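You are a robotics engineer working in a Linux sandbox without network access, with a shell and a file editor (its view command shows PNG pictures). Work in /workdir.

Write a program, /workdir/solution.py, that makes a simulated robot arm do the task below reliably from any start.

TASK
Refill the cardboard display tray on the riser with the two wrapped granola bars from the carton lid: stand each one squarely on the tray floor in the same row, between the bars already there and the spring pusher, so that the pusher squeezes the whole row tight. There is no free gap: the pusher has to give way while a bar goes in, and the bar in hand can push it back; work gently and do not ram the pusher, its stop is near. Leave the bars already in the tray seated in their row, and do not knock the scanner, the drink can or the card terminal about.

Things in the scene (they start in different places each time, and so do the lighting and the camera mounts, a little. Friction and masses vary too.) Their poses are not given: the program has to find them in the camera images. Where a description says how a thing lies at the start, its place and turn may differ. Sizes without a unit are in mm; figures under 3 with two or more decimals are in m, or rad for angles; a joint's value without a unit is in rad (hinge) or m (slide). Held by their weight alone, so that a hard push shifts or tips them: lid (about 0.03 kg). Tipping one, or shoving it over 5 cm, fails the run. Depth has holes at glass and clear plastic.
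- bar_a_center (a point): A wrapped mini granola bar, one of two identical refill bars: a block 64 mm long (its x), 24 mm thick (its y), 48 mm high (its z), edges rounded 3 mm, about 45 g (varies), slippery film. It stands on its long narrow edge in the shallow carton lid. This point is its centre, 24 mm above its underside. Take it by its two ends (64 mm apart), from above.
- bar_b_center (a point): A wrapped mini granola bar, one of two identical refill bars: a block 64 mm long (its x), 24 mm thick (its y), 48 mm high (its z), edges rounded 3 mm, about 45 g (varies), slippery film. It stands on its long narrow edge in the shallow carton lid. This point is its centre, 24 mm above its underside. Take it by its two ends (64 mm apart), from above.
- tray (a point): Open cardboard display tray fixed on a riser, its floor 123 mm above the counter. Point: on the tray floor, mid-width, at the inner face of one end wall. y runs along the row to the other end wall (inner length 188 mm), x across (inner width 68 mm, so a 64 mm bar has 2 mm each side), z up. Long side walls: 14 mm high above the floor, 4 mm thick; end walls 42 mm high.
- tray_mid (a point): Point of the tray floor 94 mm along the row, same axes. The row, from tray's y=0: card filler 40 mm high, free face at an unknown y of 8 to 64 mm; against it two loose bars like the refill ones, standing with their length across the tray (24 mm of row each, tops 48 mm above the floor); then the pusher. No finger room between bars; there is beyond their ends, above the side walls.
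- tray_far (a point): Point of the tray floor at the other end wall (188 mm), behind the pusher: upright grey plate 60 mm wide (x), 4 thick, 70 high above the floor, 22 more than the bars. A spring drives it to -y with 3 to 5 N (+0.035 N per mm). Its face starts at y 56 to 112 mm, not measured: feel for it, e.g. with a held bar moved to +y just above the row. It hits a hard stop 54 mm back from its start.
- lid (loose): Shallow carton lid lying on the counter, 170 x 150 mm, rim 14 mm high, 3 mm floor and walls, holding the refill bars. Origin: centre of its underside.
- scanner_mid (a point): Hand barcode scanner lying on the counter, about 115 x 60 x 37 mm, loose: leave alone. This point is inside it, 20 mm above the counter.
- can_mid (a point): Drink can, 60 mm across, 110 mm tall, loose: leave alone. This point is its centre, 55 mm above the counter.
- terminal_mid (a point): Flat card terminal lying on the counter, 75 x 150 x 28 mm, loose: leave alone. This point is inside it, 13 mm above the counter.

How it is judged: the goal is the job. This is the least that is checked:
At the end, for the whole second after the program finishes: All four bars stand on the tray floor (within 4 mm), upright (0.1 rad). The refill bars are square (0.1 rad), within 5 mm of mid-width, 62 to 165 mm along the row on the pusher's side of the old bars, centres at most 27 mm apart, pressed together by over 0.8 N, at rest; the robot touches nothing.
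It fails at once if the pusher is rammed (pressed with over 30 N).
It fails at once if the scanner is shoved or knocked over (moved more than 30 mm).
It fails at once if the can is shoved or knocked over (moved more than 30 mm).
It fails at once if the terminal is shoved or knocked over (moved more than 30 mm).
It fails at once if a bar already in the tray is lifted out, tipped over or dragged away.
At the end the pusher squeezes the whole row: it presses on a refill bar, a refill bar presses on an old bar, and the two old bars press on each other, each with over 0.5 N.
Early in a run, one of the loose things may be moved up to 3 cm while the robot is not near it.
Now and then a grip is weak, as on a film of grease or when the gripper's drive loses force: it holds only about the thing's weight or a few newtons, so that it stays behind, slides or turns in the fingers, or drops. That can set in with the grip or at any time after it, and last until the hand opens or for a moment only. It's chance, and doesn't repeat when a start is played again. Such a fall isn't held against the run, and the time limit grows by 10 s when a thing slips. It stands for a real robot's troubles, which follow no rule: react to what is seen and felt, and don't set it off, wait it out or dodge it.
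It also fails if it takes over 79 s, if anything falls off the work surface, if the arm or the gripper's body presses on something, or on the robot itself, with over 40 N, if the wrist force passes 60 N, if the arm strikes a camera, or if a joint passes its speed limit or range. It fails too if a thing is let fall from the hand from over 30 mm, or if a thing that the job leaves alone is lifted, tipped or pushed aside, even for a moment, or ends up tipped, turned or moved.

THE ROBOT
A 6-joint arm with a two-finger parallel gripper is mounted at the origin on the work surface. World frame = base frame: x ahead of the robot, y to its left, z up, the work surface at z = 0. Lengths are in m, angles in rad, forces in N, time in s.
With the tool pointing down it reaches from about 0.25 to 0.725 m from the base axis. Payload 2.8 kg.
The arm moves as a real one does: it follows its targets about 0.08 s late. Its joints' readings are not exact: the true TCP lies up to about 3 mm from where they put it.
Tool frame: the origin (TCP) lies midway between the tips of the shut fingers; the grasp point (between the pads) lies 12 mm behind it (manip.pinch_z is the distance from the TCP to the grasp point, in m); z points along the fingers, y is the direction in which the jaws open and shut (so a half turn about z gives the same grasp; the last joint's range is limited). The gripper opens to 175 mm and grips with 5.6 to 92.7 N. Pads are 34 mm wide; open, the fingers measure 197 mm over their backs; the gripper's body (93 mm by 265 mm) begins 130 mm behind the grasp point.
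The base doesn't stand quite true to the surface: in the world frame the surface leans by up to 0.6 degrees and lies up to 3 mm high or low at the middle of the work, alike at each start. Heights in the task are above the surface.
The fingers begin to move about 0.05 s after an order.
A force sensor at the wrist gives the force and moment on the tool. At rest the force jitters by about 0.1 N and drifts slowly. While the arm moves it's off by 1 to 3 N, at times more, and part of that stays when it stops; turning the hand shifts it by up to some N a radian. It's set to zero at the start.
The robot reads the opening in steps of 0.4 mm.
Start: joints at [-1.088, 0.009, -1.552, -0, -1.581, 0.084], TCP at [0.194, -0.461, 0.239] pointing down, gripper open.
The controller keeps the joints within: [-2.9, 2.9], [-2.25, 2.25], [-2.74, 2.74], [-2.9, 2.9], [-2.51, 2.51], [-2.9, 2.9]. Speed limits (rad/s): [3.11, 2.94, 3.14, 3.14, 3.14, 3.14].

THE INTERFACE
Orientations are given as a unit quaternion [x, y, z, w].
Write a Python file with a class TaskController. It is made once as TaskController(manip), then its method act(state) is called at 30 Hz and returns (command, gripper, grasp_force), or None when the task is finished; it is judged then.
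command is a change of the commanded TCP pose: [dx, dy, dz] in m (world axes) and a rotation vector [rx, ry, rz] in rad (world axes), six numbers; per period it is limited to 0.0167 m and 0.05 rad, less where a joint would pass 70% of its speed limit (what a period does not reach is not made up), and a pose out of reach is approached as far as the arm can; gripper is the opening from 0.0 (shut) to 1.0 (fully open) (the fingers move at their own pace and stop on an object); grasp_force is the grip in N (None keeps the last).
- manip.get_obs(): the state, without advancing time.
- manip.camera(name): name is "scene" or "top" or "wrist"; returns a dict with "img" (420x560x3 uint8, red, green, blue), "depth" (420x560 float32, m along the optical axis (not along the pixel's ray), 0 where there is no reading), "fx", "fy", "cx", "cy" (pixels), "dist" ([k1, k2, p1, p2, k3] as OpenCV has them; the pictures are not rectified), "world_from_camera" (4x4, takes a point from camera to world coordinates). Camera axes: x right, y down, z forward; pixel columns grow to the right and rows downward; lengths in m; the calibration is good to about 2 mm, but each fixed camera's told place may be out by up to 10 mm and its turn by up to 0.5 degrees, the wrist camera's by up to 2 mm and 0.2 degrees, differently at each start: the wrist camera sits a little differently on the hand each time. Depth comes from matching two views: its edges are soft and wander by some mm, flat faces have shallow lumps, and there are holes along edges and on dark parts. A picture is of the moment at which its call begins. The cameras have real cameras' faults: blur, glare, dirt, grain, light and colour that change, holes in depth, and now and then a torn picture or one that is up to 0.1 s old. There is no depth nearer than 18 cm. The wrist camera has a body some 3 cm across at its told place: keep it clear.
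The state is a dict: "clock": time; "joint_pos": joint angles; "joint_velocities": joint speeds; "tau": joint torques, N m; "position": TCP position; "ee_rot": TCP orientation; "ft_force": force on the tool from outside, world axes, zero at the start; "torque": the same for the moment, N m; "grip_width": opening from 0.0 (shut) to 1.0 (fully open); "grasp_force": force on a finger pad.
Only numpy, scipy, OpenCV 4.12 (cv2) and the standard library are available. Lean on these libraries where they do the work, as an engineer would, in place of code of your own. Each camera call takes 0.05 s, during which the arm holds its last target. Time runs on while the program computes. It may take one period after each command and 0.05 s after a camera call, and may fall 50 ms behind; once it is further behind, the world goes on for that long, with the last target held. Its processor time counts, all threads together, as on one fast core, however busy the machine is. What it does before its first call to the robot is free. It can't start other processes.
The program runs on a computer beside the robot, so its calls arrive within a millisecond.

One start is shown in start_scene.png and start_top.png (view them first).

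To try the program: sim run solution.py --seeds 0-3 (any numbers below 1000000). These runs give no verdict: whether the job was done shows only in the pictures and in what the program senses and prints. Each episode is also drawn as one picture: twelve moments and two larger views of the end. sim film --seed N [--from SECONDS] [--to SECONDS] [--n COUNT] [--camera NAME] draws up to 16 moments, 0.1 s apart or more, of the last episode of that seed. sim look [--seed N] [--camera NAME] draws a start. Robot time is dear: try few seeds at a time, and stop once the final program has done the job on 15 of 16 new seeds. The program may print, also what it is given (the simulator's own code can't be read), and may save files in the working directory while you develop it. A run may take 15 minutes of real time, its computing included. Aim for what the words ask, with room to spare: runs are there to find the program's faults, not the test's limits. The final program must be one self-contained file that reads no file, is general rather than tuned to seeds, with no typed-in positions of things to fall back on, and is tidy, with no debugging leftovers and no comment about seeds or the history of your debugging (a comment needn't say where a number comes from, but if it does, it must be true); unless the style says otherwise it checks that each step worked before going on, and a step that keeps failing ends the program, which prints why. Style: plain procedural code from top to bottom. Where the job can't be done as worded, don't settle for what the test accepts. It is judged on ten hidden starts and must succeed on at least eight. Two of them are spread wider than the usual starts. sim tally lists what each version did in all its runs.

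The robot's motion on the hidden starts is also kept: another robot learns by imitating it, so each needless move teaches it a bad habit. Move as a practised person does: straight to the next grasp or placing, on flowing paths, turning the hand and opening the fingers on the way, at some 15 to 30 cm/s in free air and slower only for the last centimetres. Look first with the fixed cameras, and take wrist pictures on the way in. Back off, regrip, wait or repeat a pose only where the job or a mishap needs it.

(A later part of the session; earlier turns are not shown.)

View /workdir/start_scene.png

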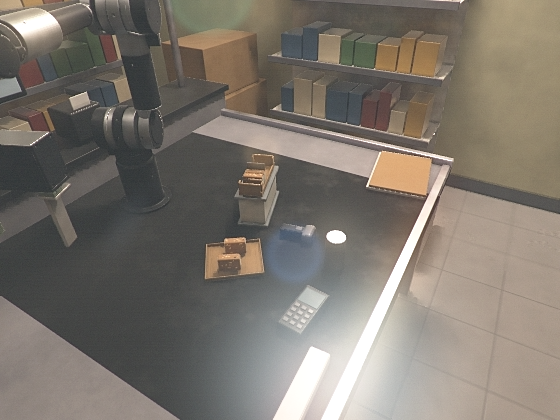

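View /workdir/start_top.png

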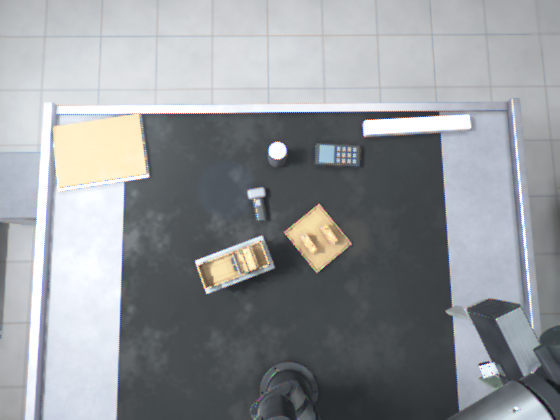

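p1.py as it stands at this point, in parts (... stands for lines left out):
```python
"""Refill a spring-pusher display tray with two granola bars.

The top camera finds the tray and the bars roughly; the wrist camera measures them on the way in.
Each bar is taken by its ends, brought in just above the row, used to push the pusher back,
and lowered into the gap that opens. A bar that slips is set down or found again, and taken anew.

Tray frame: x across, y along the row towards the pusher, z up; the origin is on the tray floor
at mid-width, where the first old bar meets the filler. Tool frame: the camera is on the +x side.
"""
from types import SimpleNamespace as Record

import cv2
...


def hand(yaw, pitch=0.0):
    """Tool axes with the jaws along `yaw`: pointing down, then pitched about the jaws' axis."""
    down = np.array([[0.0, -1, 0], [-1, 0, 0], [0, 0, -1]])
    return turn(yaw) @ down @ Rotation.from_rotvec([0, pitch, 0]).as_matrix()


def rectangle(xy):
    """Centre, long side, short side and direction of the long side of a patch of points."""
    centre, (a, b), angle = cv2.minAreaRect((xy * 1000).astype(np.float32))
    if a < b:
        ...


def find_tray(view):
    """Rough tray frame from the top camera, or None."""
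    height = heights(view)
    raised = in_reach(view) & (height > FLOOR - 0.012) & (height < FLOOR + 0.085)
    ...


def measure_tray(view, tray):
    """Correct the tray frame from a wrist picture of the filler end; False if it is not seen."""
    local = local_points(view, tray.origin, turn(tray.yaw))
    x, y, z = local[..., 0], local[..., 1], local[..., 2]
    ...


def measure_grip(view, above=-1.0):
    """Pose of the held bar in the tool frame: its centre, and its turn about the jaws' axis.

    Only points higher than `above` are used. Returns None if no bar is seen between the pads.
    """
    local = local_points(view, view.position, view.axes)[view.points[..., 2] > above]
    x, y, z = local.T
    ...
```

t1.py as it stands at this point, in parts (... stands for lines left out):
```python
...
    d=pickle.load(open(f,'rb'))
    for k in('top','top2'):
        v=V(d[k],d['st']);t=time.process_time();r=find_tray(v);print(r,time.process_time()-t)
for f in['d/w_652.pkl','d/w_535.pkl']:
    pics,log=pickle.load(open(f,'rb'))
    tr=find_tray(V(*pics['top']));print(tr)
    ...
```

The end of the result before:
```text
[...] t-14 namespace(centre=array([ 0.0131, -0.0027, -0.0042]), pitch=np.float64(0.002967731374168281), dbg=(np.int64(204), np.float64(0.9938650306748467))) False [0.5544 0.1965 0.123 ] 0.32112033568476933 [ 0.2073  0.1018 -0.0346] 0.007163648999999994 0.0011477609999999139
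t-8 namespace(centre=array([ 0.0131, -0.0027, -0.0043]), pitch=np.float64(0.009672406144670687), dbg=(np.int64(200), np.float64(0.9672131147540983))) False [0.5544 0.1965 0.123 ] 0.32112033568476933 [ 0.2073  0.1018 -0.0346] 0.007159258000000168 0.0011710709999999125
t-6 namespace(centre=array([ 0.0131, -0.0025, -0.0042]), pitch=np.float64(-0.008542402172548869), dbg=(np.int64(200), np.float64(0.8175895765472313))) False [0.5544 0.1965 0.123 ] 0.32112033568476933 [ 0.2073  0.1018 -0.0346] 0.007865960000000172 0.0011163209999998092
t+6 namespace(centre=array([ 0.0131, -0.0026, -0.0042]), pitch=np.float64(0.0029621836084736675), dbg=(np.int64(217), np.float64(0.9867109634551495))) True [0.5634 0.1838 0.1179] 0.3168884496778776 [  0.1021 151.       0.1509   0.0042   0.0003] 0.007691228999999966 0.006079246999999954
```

```bash
cd /workdir; cat > k.py <<'E'
import pickle,glob,numpy as np
from scipy.spatial.transform import Rotation as R
from scipy.optimize import least_squares
S=[st for f in glob.glob('d/w_*.pkl') for st,p in pickle.load(open(f,'rb'))[1][::5]]
q=np.array([s['joint_pos'] for s in S]);P=np.array([s['position'] for s in S]);Q=R.from_quat([s['ee_rot'] for s in S])
print(q.min(0),q.max(0))
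import itertools
def rot(ax,a): return R.from_rotvec(np.outer(a,np.eye(3)[ax]))
for sg in itertools.product([1,-1],repeat=6):
    Rs=[];r=None
    for i,ax in enumerate([2,1,1,2,1,2]):
        r=rot(ax,sg[i]*q[:,i]) if r is None else r*rot(ax,sg[i]*q[:,i]);Rs.append(r)
    E=r.inv()*Q
    e=(E*E[0].inv()).magnitude().max()
    if e<.02:
        print(sg,e,E[0].as_rotvec())
        A=np.concatenate([np.tile(np.eye(3)[:,2:],(len(q),1,1)),Rs[0].as_matrix()[:,:,:2],Rs[1].as_matrix()[:,:,::2],Rs[2].as_matrix()[:,:,::2],Rs[5].as_matrix()[:,:,2:]],2).reshape(-1,8)
        x=np.linalg.lstsq(A,P.ravel(),rcond=None);print(x[0].round(4),np.abs(A@x[0]-P.ravel()).max(),x[3])
E
python3 k.py
```

```text
[-1.08841435 -0.19237965 -1.89804525 -0.00189935 -1.74508092  0.08356619] [ 5.96213079e-01  6.37012062e-01 -7.62512454e-01  1.72677687e-04
 -1.13210685e+00  2.24719914e+00]
(1, 1, -1, 1, -1, 1) 9.608854495710805e-16 [-4.88863600e-16  2.19354230e-16 -3.14159265e+00]
[ 2.889e-01  1.000e-04 -4.180e-02 -1.000e-04  3.514e-01 -0.000e+00
  4.953e-01  4.068e-01] 5.446689303134633e-05 [2.88307016e+01 2.49431407e+01 1.44913796e+01 2.44081017e+00
 2.43725239e+00 1.68297329e+00 1.37823452e+00 2.46551387e-02]
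(1, 1, -1, -1, -1, 1) 0.0038296723508166185 [2.65857706e-05 3.17240941e-04 3.14159059e+00]
[ 2.480e-01  1.000e-04 -4.240e-02 -1.000e-04  3.513e-01 -1.000e-04
  4.953e-01  3.658e-01] 0.0008689638413809098 [2.88307016e+01 2.49431407e+01 1.44913796e+01 2.44081017e+00
 2.43725239e+00 1.68297329e+00 1.37823452e+00 2.46551387e-02]
(1, -1, 1, 1, 1, 1) 0.01707564757087637 [-3.88400651e-03  6.01889114e-06 -3.14159025e+00]
[-1.1216  1.0481 -0.0409 -0.1078 -0.2957  0.1586  0.4421 -1.4901] 0.04922678112183143 [2.88307016e+01 2.49431407e+01 1.44913796e+01 2.44081017e+00
 2.43725239e+00 1.68297329e+00 1.37823452e+00 2.46551387e-02]
(1, -1, 1, -1, 1, 1) 0.017116156029164525 [ 3.85741851e-03 -3.23263585e-04  3.14158847e+00]
[-1.0806  1.0481 -0.0432 -0.1078 -0.2956  0.1585  0.4421 -1.4491] 0.049218306254402044 [2.88307016e+01 2.49431407e+01 1.44913796e+01 2.44081017e+00
 2.43725239e+00 1.68297329e+00 1.37823452e+00 2.46551387e-02]
```

```bash
cd /workdir; cat > solution.py <<'E'
"""Refill a spring-pusher display tray with two granola bars.

The top camera finds the tray and the bars roughly; the wrist camera measures them on the way in.
Each bar is taken by its ends, brought in just above the row, used to push the pusher back,
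and lowered into the gap that opens. A bar that slips is set down or found again, and taken anew.

Tray frame: x across, y along the row towards the pusher, z up; the origin is on the tray floor
at mid-width, where the first old bar meets the filler. Tool frame: the camera is on the +x side.
A hand pose is [x, y, z, yaw, pitch]. Steps that move the robot are generators of commands.
"""
from types import SimpleNamespace as Record

import cv2
import numpy as np
from scipy.optimize import least_squares
from scipy.spatial.transform import Rotation

DT = 1 / 30
UP = np.array([0.0, 0.0, 1.0])
MAX_OPENING = 0.175
SHOULDER_HEIGHT, SHOULDER_OFFSET, UPPER_ARM, FOREARM, WRIST_TO_TCP = 0.289, 0.042, 0.351, 0.495, 0.407

BAR = np.array([0.064, 0.024, 0.048])
LENGTH, THICK, HEIGHT = BAR
FLOOR = 0.123               # tray floor above the counter
PUSHER_HEIGHT = 0.070
OLD_BARS, ALL_BARS = 2, 4

CRUISE = 0.27               # speed in free air
GRIP_FORCE = 40.0
TIP_HEIGHT = 0.023          # finger tips above a held bar's underside: clear of the side walls
PAD_SHIFT = 0.004           # pads sit towards the pusher, so that they miss the neighbouring bar
GAP = 0.0028                # play beside a bar going in; the pusher's stop allows 6 mm at most
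SKIM = 0.005                # a bar's underside above the row while it pushes the pusher back
MAX_MISHAPS = 7


class Failure(Exception):
    """The job is given up; the message says why."""


# ---------------------------------------------------------------- geometry

def turn(yaw):
    cos, sin = np.cos(yaw), np.sin(yaw)
    return np.array([[cos, -sin, 0], [sin, cos, 0], [0, 0, 1]])


def tilt(pitch):
    cos, sin = np.cos(pitch), np.sin(pitch)
    return np.array([[cos, 0, sin], [0, 1, 0], [-sin, 0, cos]])


def hand(yaw, pitch):
    """Tool axes with the jaws along `yaw`: pointing down, then pitched about the jaws' axis."""
    return turn(yaw) @ np.array([[0.0, -1, 0], [-1, 0, 0], [0, 0, -1]]) @ tilt(pitch)


def wrap(angle, period=np.pi):
    return (angle + period / 2) % period - period / 2


def hand_pose(position, yaw, pitch=0.0):
    """A hand pose whose yaw is counted so that turning to it keeps the last joint in range."""
    neutral = np.arctan2(position[1], position[0]) + np.pi / 2
    return np.r_[position, neutral + wrap(yaw - neutral, 2 * np.pi), pitch]


def pose_for(grip, centre, yaw):
    """The hand pose that holds the gripped bar upright with its centre at `centre`."""
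    return hand_pose(centre - hand(yaw, -grip.pitch) @ grip.centre, yaw, -grip.pitch)


def reachable(pose):
    """Whether the arm takes this pose short of its joint limits and its singular postures."""
    axes = hand(*pose[3:])
    x, y, z = pose[:3] - WRIST_TO_TCP * axes[:, 2] - SHOULDER_HEIGHT * UP
    if np.hypot(x, y) < 0.22:
        return False
    out = np.sqrt(x * x + y * y - SHOULDER_OFFSET ** 2)
    bend = (out * out + z * z - UPPER_ARM ** 2 - FOREARM ** 2) / (2 * UPPER_ARM * FOREARM)
    if not -0.85 < bend < 0.97:
        return False
    elbow = np.arccos(bend)
    shoulder = np.arctan2(out, z) - np.arctan2(FOREARM * np.sin(elbow), UPPER_ARM + FOREARM * bend)
    forearm = turn(np.arctan2(y, x) + np.arctan2(SHOULDER_OFFSET, out)) @ tilt(shoulder + elbow)
    roll, flex, spin = Rotation.from_matrix(forearm.T @ axes @ turn(np.pi)).as_euler("ZYZ")
    return abs(roll) < 2.0 and 0.4 < flex < 2.35 and abs(spin) < 2.8


def hand_is_clear(pose, opening, obstacles):
    """Whether fingers, gripper body, camera and wrist all miss the obstacle points."""
    x, y, z = ((obstacles - pose[:3]) @ hand(*pose[3:])).T
    y = np.abs(y)
    fingers = (np.abs(x) < 0.019) & (y > opening / 2 - 0.004) & (y < opening / 2 + 0.014) & (z < 0.001) & (z > -0.14)
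    body = (np.abs(x) < 0.056) & (y < 0.142) & (z < -0.13) & (z > -0.25)
    camera = (np.abs(x - 0.07) < 0.04) & (y < 0.05) & (np.abs(z + 0.25) < 0.04)
    wrist = (np.hypot(x, y) < 0.075) & (z < -0.25) & (z > -0.5)
    return np.count_nonzero(fingers | body | camera | wrist) < 5


def to_tray(tray, points):
    return (points - tray.origin) @ turn(tray.yaw)


def from_tray(tray, point):
    return tray.origin + turn(tray.yaw) @ np.asarray(point)


def over_tray(tray, point, margin):
    x, y = (point[:2] - tray.centre) @ turn(tray.yaw)[:2, :2]
    return abs(x) < 0.051 + margin and abs(y) < 0.106 + margin


def thin(points, count):
    return points[::max(1, len(points) // count)]


def rectangle(xy):
    """Centre, long side, short side and direction of the long side of a patch of points."""
    centre, (a, b), angle = cv2.minAreaRect((xy * 1000).astype(np.float32))
    if a < b:
        a, b, angle = b, a, angle + 90
    return np.array(centre) / 1000, a / 1000, b / 1000, np.radians(angle)


def blobs(mask, least):
    """Flat pixel indices of each connected patch of at least `least` pixels; pinholes are bridged."""
    solid = cv2.morphologyEx(mask.astype(np.uint8), cv2.MORPH_CLOSE, np.ones((2, 2), np.uint8))
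    solid = cv2.morphologyEx(solid, cv2.MORPH_OPEN, np.ones((3, 3), np.uint8))
    count, labels, stats, _ = cv2.connectedComponentsWithStats(solid, connectivity=4)
    pixels = np.flatnonzero(mask)
    labels = labels.flat[pixels]
    return [pixels[labels == i] for i in range(1, count) if stats[i, cv2.CC_STAT_AREA] >= least]


# ---------------------------------------------------------------- seeing

def pixel_rays(shot):
    rows, cols = shot["depth"].shape
    pixels = np.dstack(np.meshgrid(np.arange(cols), np.arange(rows))).astype(np.float32)
    matrix = np.array([[shot["fx"], 0, shot["cx"]], [0, shot["fy"], shot["cy"]], [0, 0, 1]])
    rays = cv2.undistortPoints(pixels.reshape(-1, 1, 2), matrix, np.asarray(shot["dist"]))
    return np.dstack([rays.reshape(rows, cols, 2), np.ones((rows, cols), np.float32)])


def look(robot, camera):
    """A picture as world points (NaN without depth) and their heights above the counter."""
    state = robot.manip.get_obs()
    shot = robot.manip.camera(camera)
    if camera not in robot.rays:
        robot.rays[camera] = pixel_rays(shot)
    depth = np.where(shot["depth"] > 0, shot["depth"], np.nan).astype(np.float32)
    points = cv2.transform(robot.rays[camera] * depth[..., None], shot["world_from_camera"][:3].astype(np.float32))
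    counter = fit_counter(points)
    return Record(points=points, image=shot["img"], counter=counter,
                  height=cv2.transform(points, np.float32([[-counter[0], -counter[1], 1, -counter[2]]])),
                  position=state["position"], axes=Rotation.from_quat(state["ee_rot"]).as_matrix(),
                  opening=state["grip_width"] * MAX_OPENING)


def fit_counter(points):
    """The counter's plane z = a x + b y + c."""
    sample = points[::6, ::6].reshape(-1, 3)
    sample = sample[np.abs(sample[:, 2]) < 0.04].astype(float)
    design = np.c_[sample[:, :2], np.ones(len(sample))]
    plane = np.array([0, 0, np.median(sample[:, 2]) if len(sample) else 0.0])
    for band in (0.012, 0.006, 0.003):
        near = np.abs(sample[:, 2] - design @ plane) < band
        if near.sum() > 200:
            plane = np.linalg.lstsq(design[near], sample[near, 2], rcond=None)[0]
    return plane


def local_points(view, origin, axes):
    return cv2.transform(view.points, np.c_[axes.T, -axes.T @ origin].astype(np.float32))


def scenery(view):
    """Pixels of things that stand on the counter within reach, leaving out the robot."""
    radius = np.hypot(view.points[..., 0], view.points[..., 1])
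    x, y, z = cv2.split(local_points(view, view.position, view.axes))
    own = (z < 0.012) & (np.abs(x) < 0.035) & (np.abs(y) < view.opening / 2 + 0.03)
    return (radius > 0.17) & (radius < 0.9) & (view.height > 0.009) & (view.height < FLOOR + 0.13) & ~own


def obstacles(view):
    """Points on and inside the things in a picture, for checking that the hand misses them."""
    mask = cv2.erode(scenery(view).astype(np.uint8), np.ones((2, 2), np.uint8)) > 0
    tops = thin(view.points[mask], 5000)
    tall = tops[tops[:, 2] > 0.07]
    return np.vstack([tops, tall * [1, 1, 0.65], tall * [1, 1, 0.3]])


def find_tray(view):
    """Rough tray frame from the top camera, or None."""
    for blob in blobs(scenery(view) & (view.height > FLOOR - 0.013), 800):
        xy, z = view.points.reshape(-1, 3)[blob, :2], view.height.flat[blob] - FLOOR
        centre, long, short, angle = rectangle(xy)
        if not (0.18 < long < 0.27 and 0.07 < short < 0.13):
            continue
        # Trim the direction so that the middle line between the long edges runs along it.
        y, x = ((xy - centre) @ turn(angle)[:2, :2]).T
        stations = np.arange(-0.08, 0.081, 0.008)
        middles = [np.percentile(x[np.abs(y - station) < 0.006], [2, 98]).mean() for station in stations]
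        angle += np.polyfit(stations, middles, 1)[0]
        row = (z > 0.036) & (np.abs(y) < 0.088)
        if row.sum() < 100:
            continue
        # The filler and the old bars always lie nearer the end that the pusher faces.
        middle = np.median(y[row])
        if middle > 0:
            angle, middle = angle + np.pi, -middle
        origin = centre + turn(angle)[:2, 0] * (middle + 0.003 - THICK)
        return Record(origin=np.r_[origin, FLOOR], yaw=angle - np.pi / 2, centre=centre, count=OLD_BARS,
                      middle=THICK - 0.003 - middle)
    return None


def loose_pixels(view, tray):
    """Pixels high enough to be a bar, leaving out the tray and the bars seated in it."""
    x, y, z = cv2.split(local_points(view, tray.origin, turn(tray.yaw)))
    z = view.height - FLOOR
    riser = (np.abs(x) < 0.062) & (np.abs(y - tray.middle) < 0.118)
    row = (y > -0.010) & (y < tray.count * THICK + 0.002)
    ends = np.abs(y - tray.middle) > 0.088
    fixed = riser & (z < np.where(row, HEIGHT + 0.006, np.where(ends, HEIGHT, 0.018)))
    return scenery(view) & (view.height > 0.018) & ~fixed


def spot_bars(view, tray):
    """Rough place of every loose bar in a picture, told from other things by size and colour."""
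    points, colours = view.points.reshape(-1, 3), view.image.reshape(-1, 3)
    loose = loose_pixels(view, tray)
    bare = np.abs(view.height[::8, ::8]) < 0.004
    grey = np.median(view.image[::8, ::8][bare], axis=0) + 1.0 if bare.any() else np.ones(3)
    bars = []
    for lowest in (0.034, 0.018):
        for blob in blobs(loose & (view.height > lowest), 60):
            top = np.percentile(view.height.flat[blob], 80)
            upper = blob[view.height.flat[blob] > top - 0.014]
            centre, long, short, angle = rectangle(points[upper, :2])
            red, _, blue = np.median(colours[upper], axis=0) / (grey / grey.mean())
            if not (0.038 < long < 0.088 and 0.014 < short < 0.068 and red > 1.08 * blue):
                continue
            if all(np.linalg.norm(bar.centre[:2] - centre) > 0.02 for bar in bars):
                standing = 0.041 < top < 0.058 and short < 0.04
                bars.append(Record(centre=np.r_[centre, top - HEIGHT / 2], top=top, yaw=angle, standing=standing))
    return bars


def main_plane(points):
    """Unit normal and offset of the upward-facing plane that holds the most points."""
    points = thin(points, 400).astype(float)
    a, b, c = points[np.random.default_rng(0).integers(len(points), size=(3, 80))]
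    normals = np.cross(b - a, c - a)
    normals /= np.linalg.norm(normals, axis=1, keepdims=True) + 1e-12
    inside = (np.abs(points @ normals.T - (a * normals).sum(axis=1)) < 0.0012) & (np.abs(normals[:, 2]) > 0.5)
    best = points[inside[:, inside.sum(axis=0).argmax()]]
    if len(best) < 10:
        return UP, np.median(points[:, 2])
    normal = np.linalg.svd(best - best.mean(axis=0), full_matrices=False)[2][2]
    normal *= np.sign(normal[2])
    return normal, best.mean(axis=0) @ normal


def bar_under_face(face, normal):
    """Centre and axes of the bar that has these points as one face, or None if none fits."""
    first = np.cross([0, 1, 0], normal)
    first /= np.linalg.norm(first)
    basis = np.c_[first, np.cross(normal, first), normal]
    flat = face @ basis
    centre, long, short, angle = rectangle(flat[:, :2])
    for order in ([0, 1, 2], [0, 2, 1], [2, 1, 0]):
        size = BAR[order]
        if abs(long - size[0] + 0.001) < 0.007 and abs(short - size[1] + 0.001) < 0.007:
            axes = np.empty((3, 3))
            axes[:, order] = basis @ turn(angle)
            return basis @ np.r_[centre, np.median(flat[:, 2]) - size[2] / 2], axes
    return None


def measure_bar(view, tray, guess):
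    """Pose of the loose bar nearest to `guess` in a wrist picture, or None."""
    points = view.points.reshape(-1, 3)
    left = loose_pixels(view, tray) & (np.hypot(*cv2.split(view.points[..., :2] - np.float32(guess[:2]))) < 0.085)
    left &= np.abs(view.points[..., 2] - guess[2]) < 0.06
    for _ in range(4):
        if left.sum() < 300:
            break
        normal, offset = main_plane(view.points[left])
        on_plane = left & (np.abs(view.points @ np.float32(normal) - offset) < 0.002)
        fits = [bar_under_face(points[blob], normal) for blob in blobs(on_plane, 400)]
        fits = [fit for fit in fits if fit is not None]
        if fits:
            centre, axes = min(fits, key=lambda fit: np.linalg.norm(fit[0][:2] - guess[:2]))
            # A stale picture taken on the way down shows everything too low, the counter included.
            counter = view.counter @ [centre[0], centre[1], 1]
            centre[2] += max(-0.006 - counter, 0.0)
            half = np.abs(axes[2]) @ BAR / 2
            return Record(centre=centre, axes=axes, top=centre[2] + half, bottom=centre[2] - half)
        left &= ~on_plane
    return None


def measure_tray(view, tray):
    """Correct the tray frame from a wrist picture of the filler end; False if it is not seen."""
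    local = local_points(view, tray.origin, turn(tray.yaw))
    x, y, z = cv2.split(local)
    before_hand = y < to_tray(tray, view.position)[1] - 0.018
    tops = before_hand & (np.abs(x) < 0.05) & (y > -0.03) & (np.abs(z - HEIGHT) < 0.012)
    if tops.sum() < 300:
        return False
    tops &= np.abs(z - np.percentile(z[tops], 75)) < 0.002
    rise = np.median(z[tops]) - HEIGHT
    z = z - rise

    # Mid-width: halfway between the riser's two edges, picture line by picture line.
    deck = before_hand & (np.abs(x - np.median(x[tops])) < 0.06) & (z > -0.008) & (z < 0.02)
    lines = np.flatnonzero(deck.sum(axis=1) > 10)
    low = local[lines, np.where(deck, x, np.inf)[lines].argmin(axis=1), :2]
    high = local[lines, np.where(deck, x, -np.inf)[lines].argmax(axis=1), :2]
    width = high[:, 0] - low[:, 0]
    whole = width > 0.09
    if whole.sum() < 15:
        return False
    whole &= np.abs(width - np.median(width[whole])) < 0.002
    mid = (low[whole] + high[whole]) / 2
    mean = mid.mean(axis=0)
    across, along = (mid - mean).T
    slope = across @ along / (along @ along + 0.04)     # a short stretch of edge counts for little

    # Start of the row: the step from the filler up to the first bar, in bins of 1 mm.
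    strip = before_hand & (np.abs(x - mean[0]) < 0.024) & (np.abs(y) < 0.05) & (z > 0.03) & (z < 0.056)
    bins = np.round(y[strip] * 1000).astype(int) + 50
    counts = np.bincount(bins, minlength=101)
    share = np.bincount(bins, z[strip] > HEIGHT - 0.004, minlength=101) / np.maximum(counts, 1)
    runs = np.flatnonzero(np.convolve(share > 0.5, np.ones(8), "valid") == 8)
    if len(runs) == 0 or runs[0] < 3:
        return False
    start = (runs[0] + 2.5 - share[runs[0] - 3:runs[0] + 3].sum() - 50) / 1000

    tray.origin = from_tray(tray, [mean[0] + slope * (start - mean[1]), start, rise])
    tray.yaw -= slope
    tray.centre = from_tray(tray, [0, tray.middle, 0])[:2]
    return True


def measure_grip(view, above):
    """Pose of the held bar in the tool frame: its centre, and its turn about the jaws' axis.

    Only points higher than `above` are used. Returns None if no bar is seen between the pads.
    """
    local = local_points(view, view.position, view.axes)
    local = local[(view.points[..., 2] > above) & (local[..., 2] < 0.04)]
    x, y, z = local.T
    pad = (np.abs(y + view.opening / 2) < 0.005) & (np.abs(x) < 0.012) & (z > -0.07) & (z < -0.035)
    side = np.median(y[pad]) + view.opening / 2 if pad.sum() > 15 else 0.0
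    points = thin(local[(np.abs(y - side) < 0.022) & (np.abs(x) < 0.05) & (z > -0.07)], 300)
    if len(points) < 100:
        return None
    points = points[:, ::2].astype(float)

    def distance(pose):
        corner = np.abs((points - pose[:2]) @ tilt(pose[2])[::2, ::2]) - BAR[1:] / 2 + 0.003
        return np.hypot(*np.maximum(corner, 0).T) + np.minimum(corner.max(axis=1), 0) - 0.003

    # For each trial turn, lay the two faces that look at the camera against the points.
    trials = []
    for angle in np.radians(np.arange(-90, 90, 6)):
        axes = tilt(angle)[::2, ::2]
        facing = np.sign(np.array([0.33, -0.94]) @ axes)
        faces = np.percentile(points @ axes * facing, 93, axis=0)
        trials.append(np.r_[axes @ ((faces - BAR[1:] / 2) * facing), angle])
    start = min(trials, key=lambda pose: np.minimum(np.abs(distance(pose)), 0.003).sum())
    fit = least_squares(distance, start, loss="cauchy", f_scale=0.001, x_scale=[1, 1, 50], max_nfev=12)
    if np.mean(np.abs(fit.fun) < 0.002) < 0.5:
        return None
    pitch = wrap(fit.x[2])
    return Record(centre=np.array([fit.x[0], side, fit.x[1]]), pitch=pitch if abs(pitch) > 0.03 else 0.0)


def bar_is_seated(view, tray):
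    """Whether the next place in the row holds a bar that is level with the old ones."""
    x, y, z = cv2.split(local_points(view, tray.origin, turn(tray.yaw)))
    strip = (np.abs(x) < 0.022) & (z < PUSHER_HEIGHT + 0.03)
    old = z[strip & (np.abs(y - THICK) < 0.016)]
    new = z[strip & (np.abs(y - (tray.count + 0.5) * THICK) < 0.006)]
    return min(len(old), len(new)) > 60 and np.mean(np.abs(new - np.median(old)) < 0.0025) > 0.75


# ---------------------------------------------------------------- moving

def glide(robot, pose, speed=CRUISE, ramp=0.35):
    """Start a smooth move to `pose`. Moves add up, so one begun before the last ends blends into it."""
    change = pose - robot.goal
    cruise = max(np.linalg.norm(change[:3]) / speed, np.linalg.norm(change[3:]) / 1.0, 1e-3)
    ramp = min(ramp, max(np.sqrt(cruise * ramp), 0.1))
    move = Record(change=change, cruise=max(cruise, ramp), ramp=ramp, time=0.0)
    robot.goal = pose.copy()
    robot.moves.append(move)
    return move


def glide_by(robot, shift, speed=CRUISE, ramp=0.35):
    return glide(robot, robot.goal + np.r_[shift, 0, 0], speed, ramp)


def glide_to_height(robot, height, speed=CRUISE, ramp=0.35):
    return glide_by(robot, (height - robot.goal[2]) * UP, speed, ramp)


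def glide_level(robot, pose):
    return glide(robot, np.r_[pose[:2], robot.goal[2], pose[3:]])


def time_left(move):
    return move.cruise + move.ramp - move.time


def share_left(move):
    """Part of a move still to go; its speed rises and falls as half a cosine wave."""
    def covered(time):
        time = max(time, 0.0)
        if time > move.ramp:
            return time - move.ramp / 2
        return (time - move.ramp / np.pi * np.sin(np.pi * time / move.ramp)) / 2
    return 1 - (covered(move.time) - covered(move.time - move.cruise)) / move.cruise


def tick(robot, pace=1.0):
    """Send one period's command."""
    for move in robot.moves:
        move.time += DT * pace
    robot.moves = [move for move in robot.moves if time_left(move) > 0]
    robot.pose = robot.goal - sum(share_left(move) * move.change for move in robot.moves)

    # Motion that the controller did not make up shows as a steady offset when the arm is slow.
    robot.trail = robot.trail[-5:] + [robot.position.copy()]
    offset = robot.state["position"] - robot.trail[max(len(robot.trail) - 3, 0)]
    if np.linalg.norm(robot.trail[-1] - robot.trail[0]) < 0.004 and np.linalg.norm(offset) > 0.004:
        robot.position += offset
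        robot.axes = Rotation.from_quat(robot.state["ee_rot"]).as_matrix()

    shift = robot.pose[:3] - robot.position
    spin = Rotation.from_matrix(hand(*robot.pose[3:]) @ robot.axes.T).as_rotvec()
    shift *= min(1.0, 0.0165 / (np.linalg.norm(shift) + 1e-9))
    spin *= min(1.0, 0.048 / (np.linalg.norm(spin) + 1e-9))
    robot.position += shift
    robot.axes = Rotation.from_rotvec(spin).as_matrix() @ robot.axes
    yield np.r_[shift, spin], robot.opening / MAX_OPENING, robot.force


def pause(robot, seconds):
    for _ in range(round(seconds / DT)):
        yield from tick(robot)


def follow(robot, move, early=0.0, stop=None):
    """Go on until `early` seconds before the move ends. Returns False as soon as `stop()` holds."""
    while time_left(move) > early:
        yield from tick(robot)
        if stop is not None and stop():
            return False
    return True


def brake(robot):
    """Slow down to a stop along the present path."""
    for pace in np.linspace(0.85, 0.1, 6):
        yield from tick(robot, pace)
    robot.goal, robot.moves = robot.pose.copy(), []


def freeze(robot):
    """Stop at once where the hand is, as after a touch."""
    robot.goal, robot.moves = np.r_[robot.state["position"], robot.pose[3:]], []


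def opening(robot):
    return robot.state["grip_width"] * MAX_OPENING


def felt(robot, rest):
    return robot.state["ft_force"] - rest


def release(robot, width):
    robot.opening = width
    for _ in range(15):
        yield from tick(robot)
        if opening(robot) > min(width - 0.004, robot.held + 0.008):
            break


def travel(robot, tray, pose, opening_on_way):
    """Bring the hand over `pose`; returns the last part of the way there, a descent to its height."""
    passing = FLOOR + PUSHER_HEIGHT + 0.02
    line = np.linspace(robot.goal[:3], pose[:3], 30)
    safe = max(passing if any(over_tray(tray, point, 0.07) for point in line) else 0.0, pose[2] + 0.05)
    if np.linalg.norm(line[-1, :2] - line[0, :2]) > 0.05:
        safe = max(safe, 0.15)
    if robot.goal[2] < safe:
        yield from follow(robot, glide_to_height(robot, safe), 0.3)
    robot.opening = opening_on_way
    across = glide_level(robot, pose)
    while time_left(across) > 0.45 or (time_left(across) > 0 and over_tray(tray, robot.pose, 0.07)):
        yield from tick(robot)
    return across


# ---------------------------------------------------------------- steps of the job

def survey(robot):
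    """Find the tray and the bars with the top camera."""
    for _ in range(4):
        view = look(robot, "top")
        tray = find_tray(view)
        if tray is not None:
            return tray, view
        yield from tick(robot)
    raise Failure("the tray is not seen")


def choose_bar(robot, tray, view):
    """The loose bar to take next: one on the tray first, then a standing one, then the nearest."""
    for attempt in range(5):
        bars = spot_bars(view or look(robot, "wrist" if attempt in (1, 4) else "top"), tray)
        bars = [bar for bar in bars if all(np.linalg.norm(bar.centre - p) > 0.03 for p in robot.not_bars)]
        if bars:
            return min(bars, key=lambda bar: (not over_tray(tray, bar.centre, 0.0), not bar.standing,
                                              np.linalg.norm(bar.centre - robot.pose[:3])))
        view = None
        if attempt == 1:
            # The arm may hide it: draw the hand back towards the base, off to the side.
            yield from follow(robot, glide_to_height(robot, 0.26), 0.3)
            aside = np.arctan2(robot.goal[1], robot.goal[0]) + (0.6 if robot.goal[1] < 0 else -0.8)
            yield from follow(robot, glide(robot, hand_pose(turn(aside) @ [0.36, 0, 0.26], aside)))
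        yield from tick(robot)
    raise Failure("no loose bar is seen")


def nearest_yaw(robot, tray, position, yaw):
    """Of the two ways round for the jaws, the hand pose that takes the least turning."""
    poses = [hand_pose(position, yaw + half) for half in (0.0, np.pi)]
    end = hand_pose(tray.origin, tray.yaw)[3]
    return min(poses, key=lambda pose: abs(pose[3] - robot.goal[3]) + abs(pose[3] - end) + 10 * (not reachable(pose)))


def plan_grasp(robot, tray, bar, view):
    """Hand pose for a measured bar, and how the bar will then lie in the hand; None if there is none.

    A bar is taken by its ends, or by its flat sides if it stands on end. For one that is not upright
    the hand leans, so that leaning it the other way stands the bar up.
    """
    on_end = abs(bar.axes[2, 0]) > 0.7
    jaws = bar.axes[:, 1 if on_end else 0]
    width = THICK if on_end else LENGTH
    others = obstacles(view)
    others = others[(np.abs((others - bar.centre) @ bar.axes) > BAR / 2 + 0.007).any(axis=1)]
    first = nearest_yaw(robot, tray, bar.centre, np.arctan2(jaws[1], jaws[0]))[3]
    options = []
    for yaw in (first, first + np.pi):
        upright = hand(yaw, 0.0).T @ bar.axes[:, 2]
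        lean = wrap(np.arctan2(upright[0], upright[2]))
        lean = lean if abs(lean) > 0.08 else 0.0
        for pitch in (0.0, np.clip(lean, -0.5, 0.5), -0.3, 0.3, -0.5, 0.5, -0.7, 0.7):
            rest = wrap(lean - pitch)
            if abs(rest) > 1.3:
                continue
            axes = hand(yaw, pitch)
            if abs(rest) < 0.05:
                position = bar.centre - axes @ [PAD_SHIFT, 0, TIP_HEIGHT - HEIGHT / 2]
            else:
                position = bar.centre + axes[:, 2] * 0.006
            position[2] = max(position[2], bar.bottom + 0.004 + 0.017 * abs(np.sin(pitch)))
            if over_tray(tray, bar.centre, 0.0):
                position[2] = max(position[2], tray.origin[2] + 0.018 + 0.017 * abs(np.sin(pitch)))
            cost = 3 * (abs(rest) > 0.05) + 4 * max(abs(rest) - 1.08, 0) + abs(pitch) + 0.5 * (yaw != first) + 0.1 * rest
            options.append((cost, hand_pose(position, yaw, pitch), rest))
    for _, pose, rest in sorted(options, key=lambda option: option[0]):
        for margin in (0.026, 0.014):
            if reachable(pose) and hand_is_clear(pose, width + margin, others):
                grip = Record(centre=hand(*pose[3:]).T @ (bar.centre - pose[:3]), pitch=rest)
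                return Record(pose=pose, grip=grip, width=width, opening=width + margin, bar=bar)
    return None


def approach(robot, tray, rough):
    """Come down over a roughly known bar, measure it on the way and plan the grasp."""
    pose = nearest_yaw(robot, tray, np.r_[rough.centre[:2], rough.top + 0.07], rough.yaw)
    across = yield from travel(robot, tray, pose, 0.12)
    down = glide_to_height(robot, pose[2], 0.2)
    yield from follow(robot, across)
    yield from follow(robot, down, 0.3)
    for attempt in range(3):
        view = look(robot, "wrist")
        bar = measure_bar(view, tray, rough.centre)
        if bar is not None:
            yield from tick(robot)
            return plan_grasp(robot, tray, bar, view)
        if attempt == 0:
            # Bring the place out from between the fingers, to the camera's side.
            yield from follow(robot, glide_by(robot, -0.04 * view.axes[:, 0] + 0.015 * UP))
        yield from pause(robot, 0.1)
    return None


def grasp(robot, plan):
    """Move in along the fingers and close them. Returns whether they hold something of the right width."""
    robot.opening, robot.force, robot.held = plan.opening, 12.0, plan.width
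    along = hand(*plan.pose[3:])[:, 2]
    standoff = min(0.075, (robot.goal[2] - plan.pose[2]) / -along[2])
    line_up = glide(robot, plan.pose - np.r_[along * standoff, 0, 0], 0.2)
    if np.linalg.norm(line_up.change[:2]) > 0.02 or np.linalg.norm(line_up.change[3:]) > 0.2:
        yield from follow(robot, line_up, 0.2)
    rest = robot.state["ft_force"]
    free = yield from follow(robot, glide(robot, plan.pose, 0.16, 0.4), 0.04, lambda: felt(robot, rest)[2] > 9)
    if not free:
        freeze(robot)
        return False
    robot.opening = 0.0
    for _ in range(20):
        yield from tick(robot)
        if robot.state["grasp_force"] > 6 or opening(robot) < plan.width - 0.008:
            break
    robot.force = GRIP_FORCE
    yield from pause(robot, 0.1)
    return abs(opening(robot) - plan.width) < 0.005 and robot.state["grasp_force"] > 10


def lost(robot):
    return opening(robot) < robot.held - 0.008


def grip_is_good(grip):
    """Whether the bar sits in the hand well enough to go into the row."""
    tip = HEIGHT / 2 + grip.centre[2]
    return abs(grip.pitch) < 0.07 and -0.001 < grip.centre[0] < 0.009 and 0.017 < tip < 0.030


def see_grip(robot, above):
    """Measure the bar in the hand, with a second picture if need be. Returns the grip and the view."""
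    for _ in range(2):
        view = look(robot, "wrist")
        grip = measure_grip(view, above)
        if grip is not None or lost(robot):
            break
        yield from tick(robot)
    return grip, view


def free_spot(robot, tray, grip):
    """The nearest bare place on the counter where the hand can stand the bar up; with the jaws' yaw."""
    things = np.vstack([robot.things, obstacles(look(robot, "top"))])
    things = things[np.linalg.norm(things - robot.pose[:3], axis=1) > 0.05]
    places = [turn(bearing) @ [radius, 0, 0] for bearing in np.arange(-1.0, 0.8, 0.1) for radius in (0.33, 0.39, 0.45, 0.51)]
    for place in sorted(places, key=lambda p: np.linalg.norm(p[:2] - robot.pose[:2])):
        if np.count_nonzero(np.linalg.norm(things[:, :2] - place[:2], axis=1) < 0.085) > 8:
            continue
        radial = np.arctan2(place[1], place[0])
        for yaw in radial + np.array([0, 0.5, -0.5, np.pi, np.pi - 0.5, np.pi + 0.5]):
            pose = pose_for(grip, place + HEIGHT / 2 * UP, yaw)
            if reachable(pose) and hand_is_clear(pose, robot.held + 0.02, things):
                return place, yaw
        yield from tick(robot)
    raise Failure("there is no free place to stand the bar up")


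def set_down(robot, tray, grip, place, yaw):
    """Stand the held bar on `place` and let go. Returns its rough pose, or None if it fell."""
    grip = Record(centre=grip.centre, pitch=np.clip(grip.pitch, -1.25, 1.25))
    pose = pose_for(grip, place + HEIGHT / 2 * UP, yaw)
    if np.linalg.norm(pose[:2] - robot.goal[:2]) > 0.07:
        across = yield from travel(robot, tray, np.r_[pose[:2], pose[2] + 0.03, pose[3:]], 0.0)
        yield from follow(robot, across, 0.1)
    yield from follow(robot, glide(robot, pose + [0, 0, 0.012, 0, 0], 0.2))
    yield from pause(robot, 0.1)
    if lost(robot):
        return None
    rest = robot.state["ft_force"]
    if not (yield from follow(robot, glide_by(robot, -0.02 * UP, 0.03), stop=lambda: felt(robot, rest)[2] > 2.5)):
        freeze(robot)
    yield from release(robot, robot.held + 0.024)
    yield from follow(robot, glide_by(robot, -0.05 * hand(*pose[3:])[:, 2]), 0.25)
    along = yaw if robot.held > HEIGHT else yaw + np.pi / 2
    return Record(centre=place + HEIGHT / 2 * UP, top=place[2] + HEIGHT, yaw=along)


def in_slot(tray, bar):
    """Whether a bar stands part of the way down between the row and the pusher."""
    x, y, z = to_tray(tray, bar.centre)
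    return abs(x) < 0.01 and abs(y - (tray.count + 0.5) * THICK) < 0.012 and z < 1.5 * HEIGHT - 0.004


def slot_pose(tray, grip, along, lift):
    """Hand pose for the bar `along` past its place in the row and `lift` above the tray floor."""
    centre = from_tray(tray, [0, (tray.count + 0.5) * THICK + along, HEIGHT / 2 + lift])
    return pose_for(grip, centre, tray.yaw)


def carry(robot, tray, grip, rise):
    """Take the bar to just above the row, in front of the pusher. Returns False if it falls."""
    hover = slot_pose(tray, grip, -THICK - 0.003, PUSHER_HEIGHT + 0.012)
    near = over_tray(tray, robot.pose, 0.14) and not over_tray(tray, robot.pose, 0.0)
    held = yield from follow(robot, rise, 0.2 if near else 0.62, lambda: lost(robot))
    if held:
        held = yield from follow(robot, glide(robot, hover), -0.06, lambda: lost(robot))
    if not held:
        yield from brake(robot)
    return held


def open_gap(robot, tray, grip):
    """Dip in front of the pusher and push it back with the bar. Returns False on an obstruction."""
    rest = robot.state["ft_force"]

    def blocked():
        return np.linalg.norm(felt(robot, rest)) > 13 or lost(robot)

    dip = glide(robot, slot_pose(tray, grip, -THICK - 0.005, HEIGHT + SKIM), 0.12, 0.25)
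    free = yield from follow(robot, dip, 0.15, blocked)
    if free:
        push = glide(robot, slot_pose(tray, grip, GAP, HEIGHT + SKIM), 0.055, 0.3)
        free = yield from follow(robot, push, -0.06, blocked)
    if not free:
        freeze(robot)
    return free


def lower_into_row(robot, tray, grip):
    """Lower the bar along the pusher to the floor; if it catches on an edge, ease it off and go on."""
    axes = turn(tray.yaw)
    nudge = np.zeros(5)
    for attempt in range(4):
        above = slot_pose(tray, grip, GAP, 0.0) + nudge
        above[2] = robot.goal[2]
        yield from follow(robot, glide(robot, above, 0.03), 0.12)
        rest = robot.state["ft_force"]

        def caught():
            return felt(robot, rest)[2] > 7 or lost(robot)

        free = yield from follow(robot, glide(robot, slot_pose(tray, grip, GAP, 0.008) + nudge, 0.07, 0.3), 0.22, caught)
        if free:
            last = glide(robot, slot_pose(tray, grip, GAP - 0.0012, 0.0) + nudge, 0.03, 0.2)
            free = yield from follow(robot, last, -0.03, caught)
        if free:
            return
        freeze(robot)
        lift = robot.goal[2] - slot_pose(tray, grip, 0.0, 0.0)[2]
        if lift < 0.004 or lost(robot):
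            return
        if lift > 0.03:
            nudge[:3] += 0.001 * axes[:, 1]
        else:
            nudge[:3] += 0.0015 * np.sign(felt(robot, rest) @ axes[:, 0]) * axes[:, 0]
        yield from follow(robot, glide_by(robot, 0.003 * UP, 0.03))


def seat(robot, tray, grip):
    """Lower the bar, let go, rise and look. Returns None if it is seated, else where to look for it."""
    yield from lower_into_row(robot, tray, grip)
    yield from release(robot, LENGTH + 0.024)
    rise = glide_to_height(robot, tray.origin[2] + PUSHER_HEIGHT + 0.035, 0.22, 0.3)
    yield from follow(robot, rise, 0.15)
    for _ in range(2):
        if bar_is_seated(look(robot, "wrist"), tray):
            tray.count += 1
            return None
        yield from pause(robot, 0.2)
    return near_slot(tray)


def near_slot(tray):
    centre = from_tray(tray, [0, tray.count * THICK, HEIGHT + THICK / 2])
    return Record(centre=centre, top=centre[2] + 0.03, yaw=tray.yaw)


def fell(robot, tray):
    """Let a fallen bar come to rest. Returns where to look first, if that is on the tray."""
    robot.opening = LENGTH + 0.024
    on_tray = over_tray(tray, robot.pose, 0.02)
    yield from follow(robot, glide_to_height(robot, max(robot.goal[2], 0.26 if on_tray else 0.15)))
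    yield from pause(robot, 0.3)
    return near_slot(tray) if on_tray else None


def regrip(robot, tray, grip, place, yaw):
    """Stand a badly held bar on `place`, or elsewhere if the hand must lean far to do it."""
    if abs(grip.pitch) > 0.6 and not (over_tray(tray, place, 0.0) and robot.held > HEIGHT
                                      and reachable(pose_for(grip, place + HEIGHT / 2 * UP, yaw))):
        place, yaw = yield from free_spot(robot, tray, grip)
    rough = yield from set_down(robot, tray, grip, place, yaw)
    return rough or (yield from fell(robot, tray))


def row_top(tray):
    return from_tray(tray, [0, (tray.count - 1) * THICK, HEIGHT])


def place_bar(robot, tray, rough):
    """One try at taking a bar and seating it.

    Returns what went wrong (None if nothing did) and where the bar is now (None if not known).
    """
    plan = yield from approach(robot, tray, rough)
    if plan is None:
        robot.not_bars.append(rough.centre)
        return "no bar that can be gripped is seen there", None
    bar = plan.bar
    here = Record(centre=bar.centre, top=bar.top, yaw=plan.pose[3])
    if not (yield from grasp(robot, plan)):
        yield from release(robot, plan.opening)
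        return "the fingers did not get a firm hold", here

    if in_slot(tray, bar):
        yield from follow(robot, glide(robot, slot_pose(tray, plan.grip, GAP, bar.bottom - tray.origin[2]), 0.03))
        rough = yield from seat(robot, tray, plan.grip)
        return rough and "the bar is not seated", rough

    # Lift, and see how the bar sits in the hand.
    place = np.r_[bar.centre[:2], bar.bottom]
    on_tray = over_tray(tray, place, 0.0)
    if plan.grip.pitch != 0.0 or plan.width != LENGTH:
        yield from follow(robot, glide_to_height(robot, max(robot.goal[2] + 0.04, 0.21 * on_tray)))
        if on_tray:
            place = row_top(tray)
        return "the bar had to be stood up", (yield from regrip(robot, tray, plan.grip, place, tray.yaw if on_tray else plan.pose[3]))
    rise = glide_to_height(robot, slot_pose(tray, plan.grip, 0.0, PUSHER_HEIGHT + 0.012)[2])
    while robot.state["position"][2] < plan.pose[2] + 0.012 and time_left(rise) > 0:
        yield from tick(robot)
    grip, _ = yield from see_grip(robot, bar.bottom + 0.016)
    if grip is None or not grip_is_good(grip):
        yield from brake(robot)
        if grip is None or lost(robot):
            yield from release(robot, plan.opening)
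            return "the bar stayed behind", here
        return "the bar slid in the fingers", (yield from regrip(robot, tray, grip, place, plan.pose[3]))

    if not (yield from carry(robot, tray, grip, rise)):
        return "the bar fell on the way", (yield from fell(robot, tray))

    for attempt in range(4):
        grip, view = yield from see_grip(robot, tray.origin[2] + PUSHER_HEIGHT - 0.004)
        if measure_tray(view, tray) or grip is None:
            break
        yield from follow(robot, glide_by(robot, 0.015 * turn(tray.yaw)[:, 1]), -0.1)
    else:
        raise Failure("the row is not seen in the tray")
    if grip is not None and grip_is_good(grip):
        free = yield from open_gap(robot, tray, grip)
        grip, view = yield from see_grip(robot, tray.origin[2] + HEIGHT + 0.004)
        if grip is not None and grip_is_good(grip):
            measure_tray(view, tray)
            short = np.linalg.norm((slot_pose(tray, grip, GAP, HEIGHT + SKIM) - robot.goal)[:3])
            if free or short < 0.003:
                rough = yield from seat(robot, tray, grip)
                return rough and "the bar is not seated", rough
        if grip is not None:
            # Let the pusher come forward again before leaving it.
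            back = (tray.count - 1) * THICK - to_tray(tray, robot.goal[:3])[1]
            yield from follow(robot, glide_by(robot, back * turn(tray.yaw)[:, 1] + 0.004 * UP, 0.06))
    if grip is None or lost(robot):
        return "the bar fell at the tray", (yield from fell(robot, tray))
    return "the bar moved in the fingers", (yield from regrip(robot, tray, grip, row_top(tray), tray.yaw))


def refill(robot):
    tray, view = yield from survey(robot)
    robot.things = obstacles(view)
    rough, mishaps = None, 0
    while tray.count < ALL_BARS:
        rough = rough or (yield from choose_bar(robot, tray, view))
        view = None
        trouble, rough = yield from place_bar(robot, tray, rough)
        if trouble:
            print(f"{robot.state['clock']:.1f} s: {trouble}")
            mishaps += 1
            if mishaps > MAX_MISHAPS:
                raise Failure(f"too many tries failed, the last because {trouble}")
    yield from pause(robot, 0.15)
    print("Both bars are seated in the row.")


class TaskController:
    def __init__(self, manip):
        state = manip.get_obs()
        axes = Rotation.from_quat(state["ee_rot"]).as_matrix()
        pose = hand_pose(state["position"], np.arctan2(-axes[1, 1], -axes[0, 1]))
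        self.robot = Record(manip=manip, state=state, rays={}, things=None, not_bars=[],
                            position=state["position"].copy(), axes=axes, trail=[],
                            pose=pose, goal=pose.copy(), moves=[],
                            opening=MAX_OPENING, force=GRIP_FORCE, held=LENGTH)
        self.job = refill(self.robot)

    def act(self, state):
        self.robot.state = state
        try:
            return next(self.job, None)
        except Failure as reason:
            print(f"Giving up: {reason}.")
            return None
E
cat > mk.py <<'E'
# builds dev.py = solution + instrumentation (+ optional experiment file)
import sys
src=open('solution.py').read()
dev='''
import pickle as _pk, time as _tm, os as _os
np.set_printoptions(precision=4,suppress=True,linewidth=200)
_L=dict(log=[],pics=[],ev=[]);_R=[None]
def _now(): return _R[0].state['clock']
def _f(r):
    if isinstance(r,Record): return '{'+' '.join('%s=%s'%(k,np.round(v,4) if not isinstance(v,Record) else _f(v)) for k,v in vars(r).items() if k not in('axes',))+'}'
    if isinstance(r,list): return str([_f(x) for x in r])
    return str(r)
def _P(*a):
    s='%.2f '%_now()+' '.join(str(x) for x in a);_L['ev'].append(s)
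def _w(n):
    f=globals()[n]
    def g(*a,**k):
        t=_tm.process_time();r=f(*a,**k)
        extra=_f(a[1]) if n=='measure_tray' else ''
        _P(n,_f(r),extra,'%dms'%((_tm.process_time()-t)*1e3));return r
    globals()[n]=g
for _n in['find_tray','spot_bars','measure_bar','measure_tray','measure_grip','bar_is_seated','plan_grasp']:_w(_n)
def _g(n):
    f=globals()[n]
    def g(*a,**k):
        _P('>',n);_L['phase']=n;r=yield from f(*a,**k);_P('<',n,_f(r) if n not in('approach',) else '','F',_R[0].state['ft_force'].round(1));return r
    globals()[n]=g
for _n in['approach','grasp','carry','open_gap','lower_into_row','set_down','free_spot','fell']:_g(_n)
class _M:
    def __init__(s,m): s.m=m
    def get_obs(s): return s.m.get_obs()
    def camera(s,n):
        st=s.m.get_obs();c=s.m.camera(n);_L['pics'].append((n,c,st));return c
_TC=TaskController
_hook=lambda robot,r:r
class TaskController(_TC):
    def __init__(s,m):
        super().__init__(_M(m));_R[0]=s.robot
    def act(s,st):
        try: r=super().act(st)
        except Exception:
            import traceback;traceback.print_exc();print(traceback.format_exc());r=None
        if r is not None: r=_hook(s.robot,r)
        _L['log'].append((st,s.robot.pose.copy(),_L.get('phase')))
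        if r is None or (st['clock']>77 and not _L.get('saved')):
            _L['saved']=1
            name='r/%d.pkl'%(_tm.time()*1000%1e8);_pk.dump(_L,open(name,'wb'));print(name)
            open(name[:-3]+'txt','w').write('\\n'.join(_L['ev'])+'\\n')
        return r
'''
open('dev.py','w').write(src+dev+''.join(open(f).read() for f in sys.argv[1:]))
E
mkdir -p r; cat > t2.py <<'E'
from solution import *
import pickle,glob,time
np.set_printoptions(precision=4,suppress=True,linewidth=200)
RAYS={}
def V(c,st,n):
    return look(Record(manip=Record(get_obs=lambda:st,camera=lambda n:c),rays=RAYS),n)
if __name__=='__main__':
  for f in sorted(glob.glob('d/c*.pkl')):
    d=pickle.load(open(f,'rb'))
    for k in('top','top2'):
        t=time.process_time();v=V(d[k],d['st'],'top');r=find_tray(v);b=spot_bars(v,r);print(r.yaw%(2*np.pi),r.middle,[(x.centre,round(wrap(x.yaw),2),bool(x.standing)) for x in b],time.process_time()-t)
  for f in['d/w_652.pkl','d/w_535.pkl']:
    pics,log=pickle.load(open(f,'rb'))
    v=V(*pics['top'],'top');tr=find_tray(v)
    for b in spot_bars(v,tr):
      for k in('b15','b08'):
        w=V(*pics[k],'wrist');t=time.process_time();m=measure_bar(w,tr,b.centre);print(k,b.centre,m and (m.centre,m.axes[:,0],m.axes[:,2]),time.process_time()-t)
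      print(plan_grasp(Record(goal=np.zeros(5)),tr,m,w).pose,time.process_time()-t)
E
python3 t2.py
```

```text
0.04903723544206229 0.05439957539881328 [(array([ 0.5766, -0.1213,  0.026 ]), np.float64(-0.34), True), (array([ 0.557 , -0.1773,  0.0269]), np.float64(-0.27), True)] 0.059157930000000025
0.05546310356590878 0.05501598528436796 [(array([ 0.5788, -0.1204,  0.0262]), np.float64(-0.36), True), (array([ 0.5586, -0.1772,  0.0278]), np.float64(-0.32), True)] 0.024571816000000135
5.932059087427213 0.023256985740097758 [(array([0.7755, 0.0038, 0.0838]), np.float64(-0.77), False), (array([ 0.4903, -0.2797,  0.0262]), np.float64(0.32), True), (array([ 0.4787, -0.2111,  0.0255]), np.float64(0.25), True), (array([0.0857, 0.7875, 0.0134]), np.float64(-0.09), False), (array([-0.0039,  0.7889,  0.0145]), np.float64(0.03), False), (array([ 0.8375, -0.3029,  0.0118]), np.float64(1.51), False)] 0.02314711199999997
5.946645421993692 0.02372180469888788 [(array([ 0.49  , -0.28  ,  0.0272]), np.float64(0.15), True), (array([ 0.4782, -0.2106,  0.0273]), np.float64(0.22), True), (array([0.2721, 0.7857, 0.0149]), np.float64(-0.15), False), (array([0.1493, 0.786 , 0.0136]), np.float64(-0.01), False), (array([ 0.8379, -0.3061,  0.0101]), np.float64(-1.55), False)] 0.02206407399999999
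5.9942164575154235 0.036951872693437485 [(array([ 0.6175, -0.266 ,  0.027 ]), np.float64(0.85), True), (array([ 0.5829, -0.2052,  0.0286]), np.float64(0.33), True)] 0.02336966600000001
6.010764144163138 0.03733455730387078 [(array([ 0.6176, -0.2648,  0.0275]), np.float64(0.92), True), (array([ 0.5815, -0.2026,  0.0256]), np.float64(0.46), True)] 0.023390491000000013
0.2870795538126094 0.055286808023058964 [(array([0.7231, 0.0464, 0.0852]), np.float64(-0.38), False), (array([ 0.5303, -0.3288,  0.0248]), np.float64(0.1), True), (array([ 0.5167, -0.2648,  0.0271]), np.float64(0.47), True), (array([0.3604, 0.7963, 0.0145]), np.float64(-0.09), False), (array([0.2734, 0.7998, 0.0132]), np.float64(-0.16), False), (array([0.1156, 0.7982, 0.0136]), np.float64(-0.05), False), (array([0.0416, 0.7978, 0.0137]), np.float64(-0.48), False), (array([-0.0026,  0.7953,  0.0143]), np.float64(0.08), False)] 0.02262395099999992
0.2821483151005233 0.05513728617834229 [(array([ 0.8326, -0.2941,  0.0142]), np.float64(-1.51), False), (array([0.7229, 0.0459, 0.0869]), np.float64(-0.37), False), (array([ 0.5315, -0.3282,  0.0263]), np.float64(0.26), True), (array([ 0.5188, -0.264 ,  0.0262]), np.float64(0.41), True), (array([ 0.5308, -0.028 ,  0.014 ]), np.float64(-1.14), False), (array([0.0963, 0.7961, 0.0139]), np.float64(0.01), False)] 0.023124507999999988
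5.984414905053768 0.05689446600404159 [(array([ 0.4652, -0.2267,  0.0249]), np.float64(0.11), True), (array([ 0.4512, -0.1565,  0.0254]), np.float64(0.17), True)] 0.022146366000000084
5.988512680378952 0.05606145845966416 [(array([ 0.4664, -0.2266,  0.0267]), np.float64(0.09), True), (array([ 0.4511, -0.1587,  0.0271]), np.float64(0.13), True)] 0.020111396000000115
6.1242160323896195 0.056770378025226026 [(array([ 0.7909, -0.0079,  0.0824]), np.float64(-1.43), False), (array([ 0.4778, -0.2607,  0.0282]), np.float64(0.16), True), (array([ 0.4625, -0.1972,  0.0293]), np.float64(0.15), True), (array([ 0.4065, -0.7753,  0.0139]), np.float64(-0.12), False), (array([0.3127, 0.7808, 0.0147]), np.float64(0.01), False), (array([ 0.8341, -0.3168,  0.0105]), np.float64(1.5), False)] 0.021400314000000087
6.127323887082977 0.05531125919029395 [(array([ 0.792 , -0.0109,  0.0837]), np.float64(-0.04), False), (array([ 0.4779, -0.261 ,  0.0281]), np.float64(0.09), True), (array([ 0.4618, -0.1979,  0.0279]), np.float64(0.12), True), (array([ 0.3207, -0.7769,  0.0143]), np.float64(-0.08), False), (array([ 0.8333, -0.3111,  0.009 ]), np.float64(1.52), False)] 0.023138397000000088
b15 [0.7755 0.0038 0.0838] None 0.01646171900000004
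b08 [0.7755 0.0038 0.0838] None 0.008885589999999999
Traceback (most recent call last):
  File "/workdir/t2.py", line 18, in <module>
    print(plan_grasp(Record(goal=np.zeros(5)),tr,m,w).pose,time.process_time()-t)
          ~~~~~~~~~~^^^^^^^^^^^^^^^^^^^^^^^^^^^^^^^^^
  File "/workdir/solution.py", line 556, in plan_grasp
    on_end = abs(bar.axes[2, 0]) > 0.7
                 ^^^^^^^^
AttributeError: 'NoneType' object has no attribute 'axes'
```

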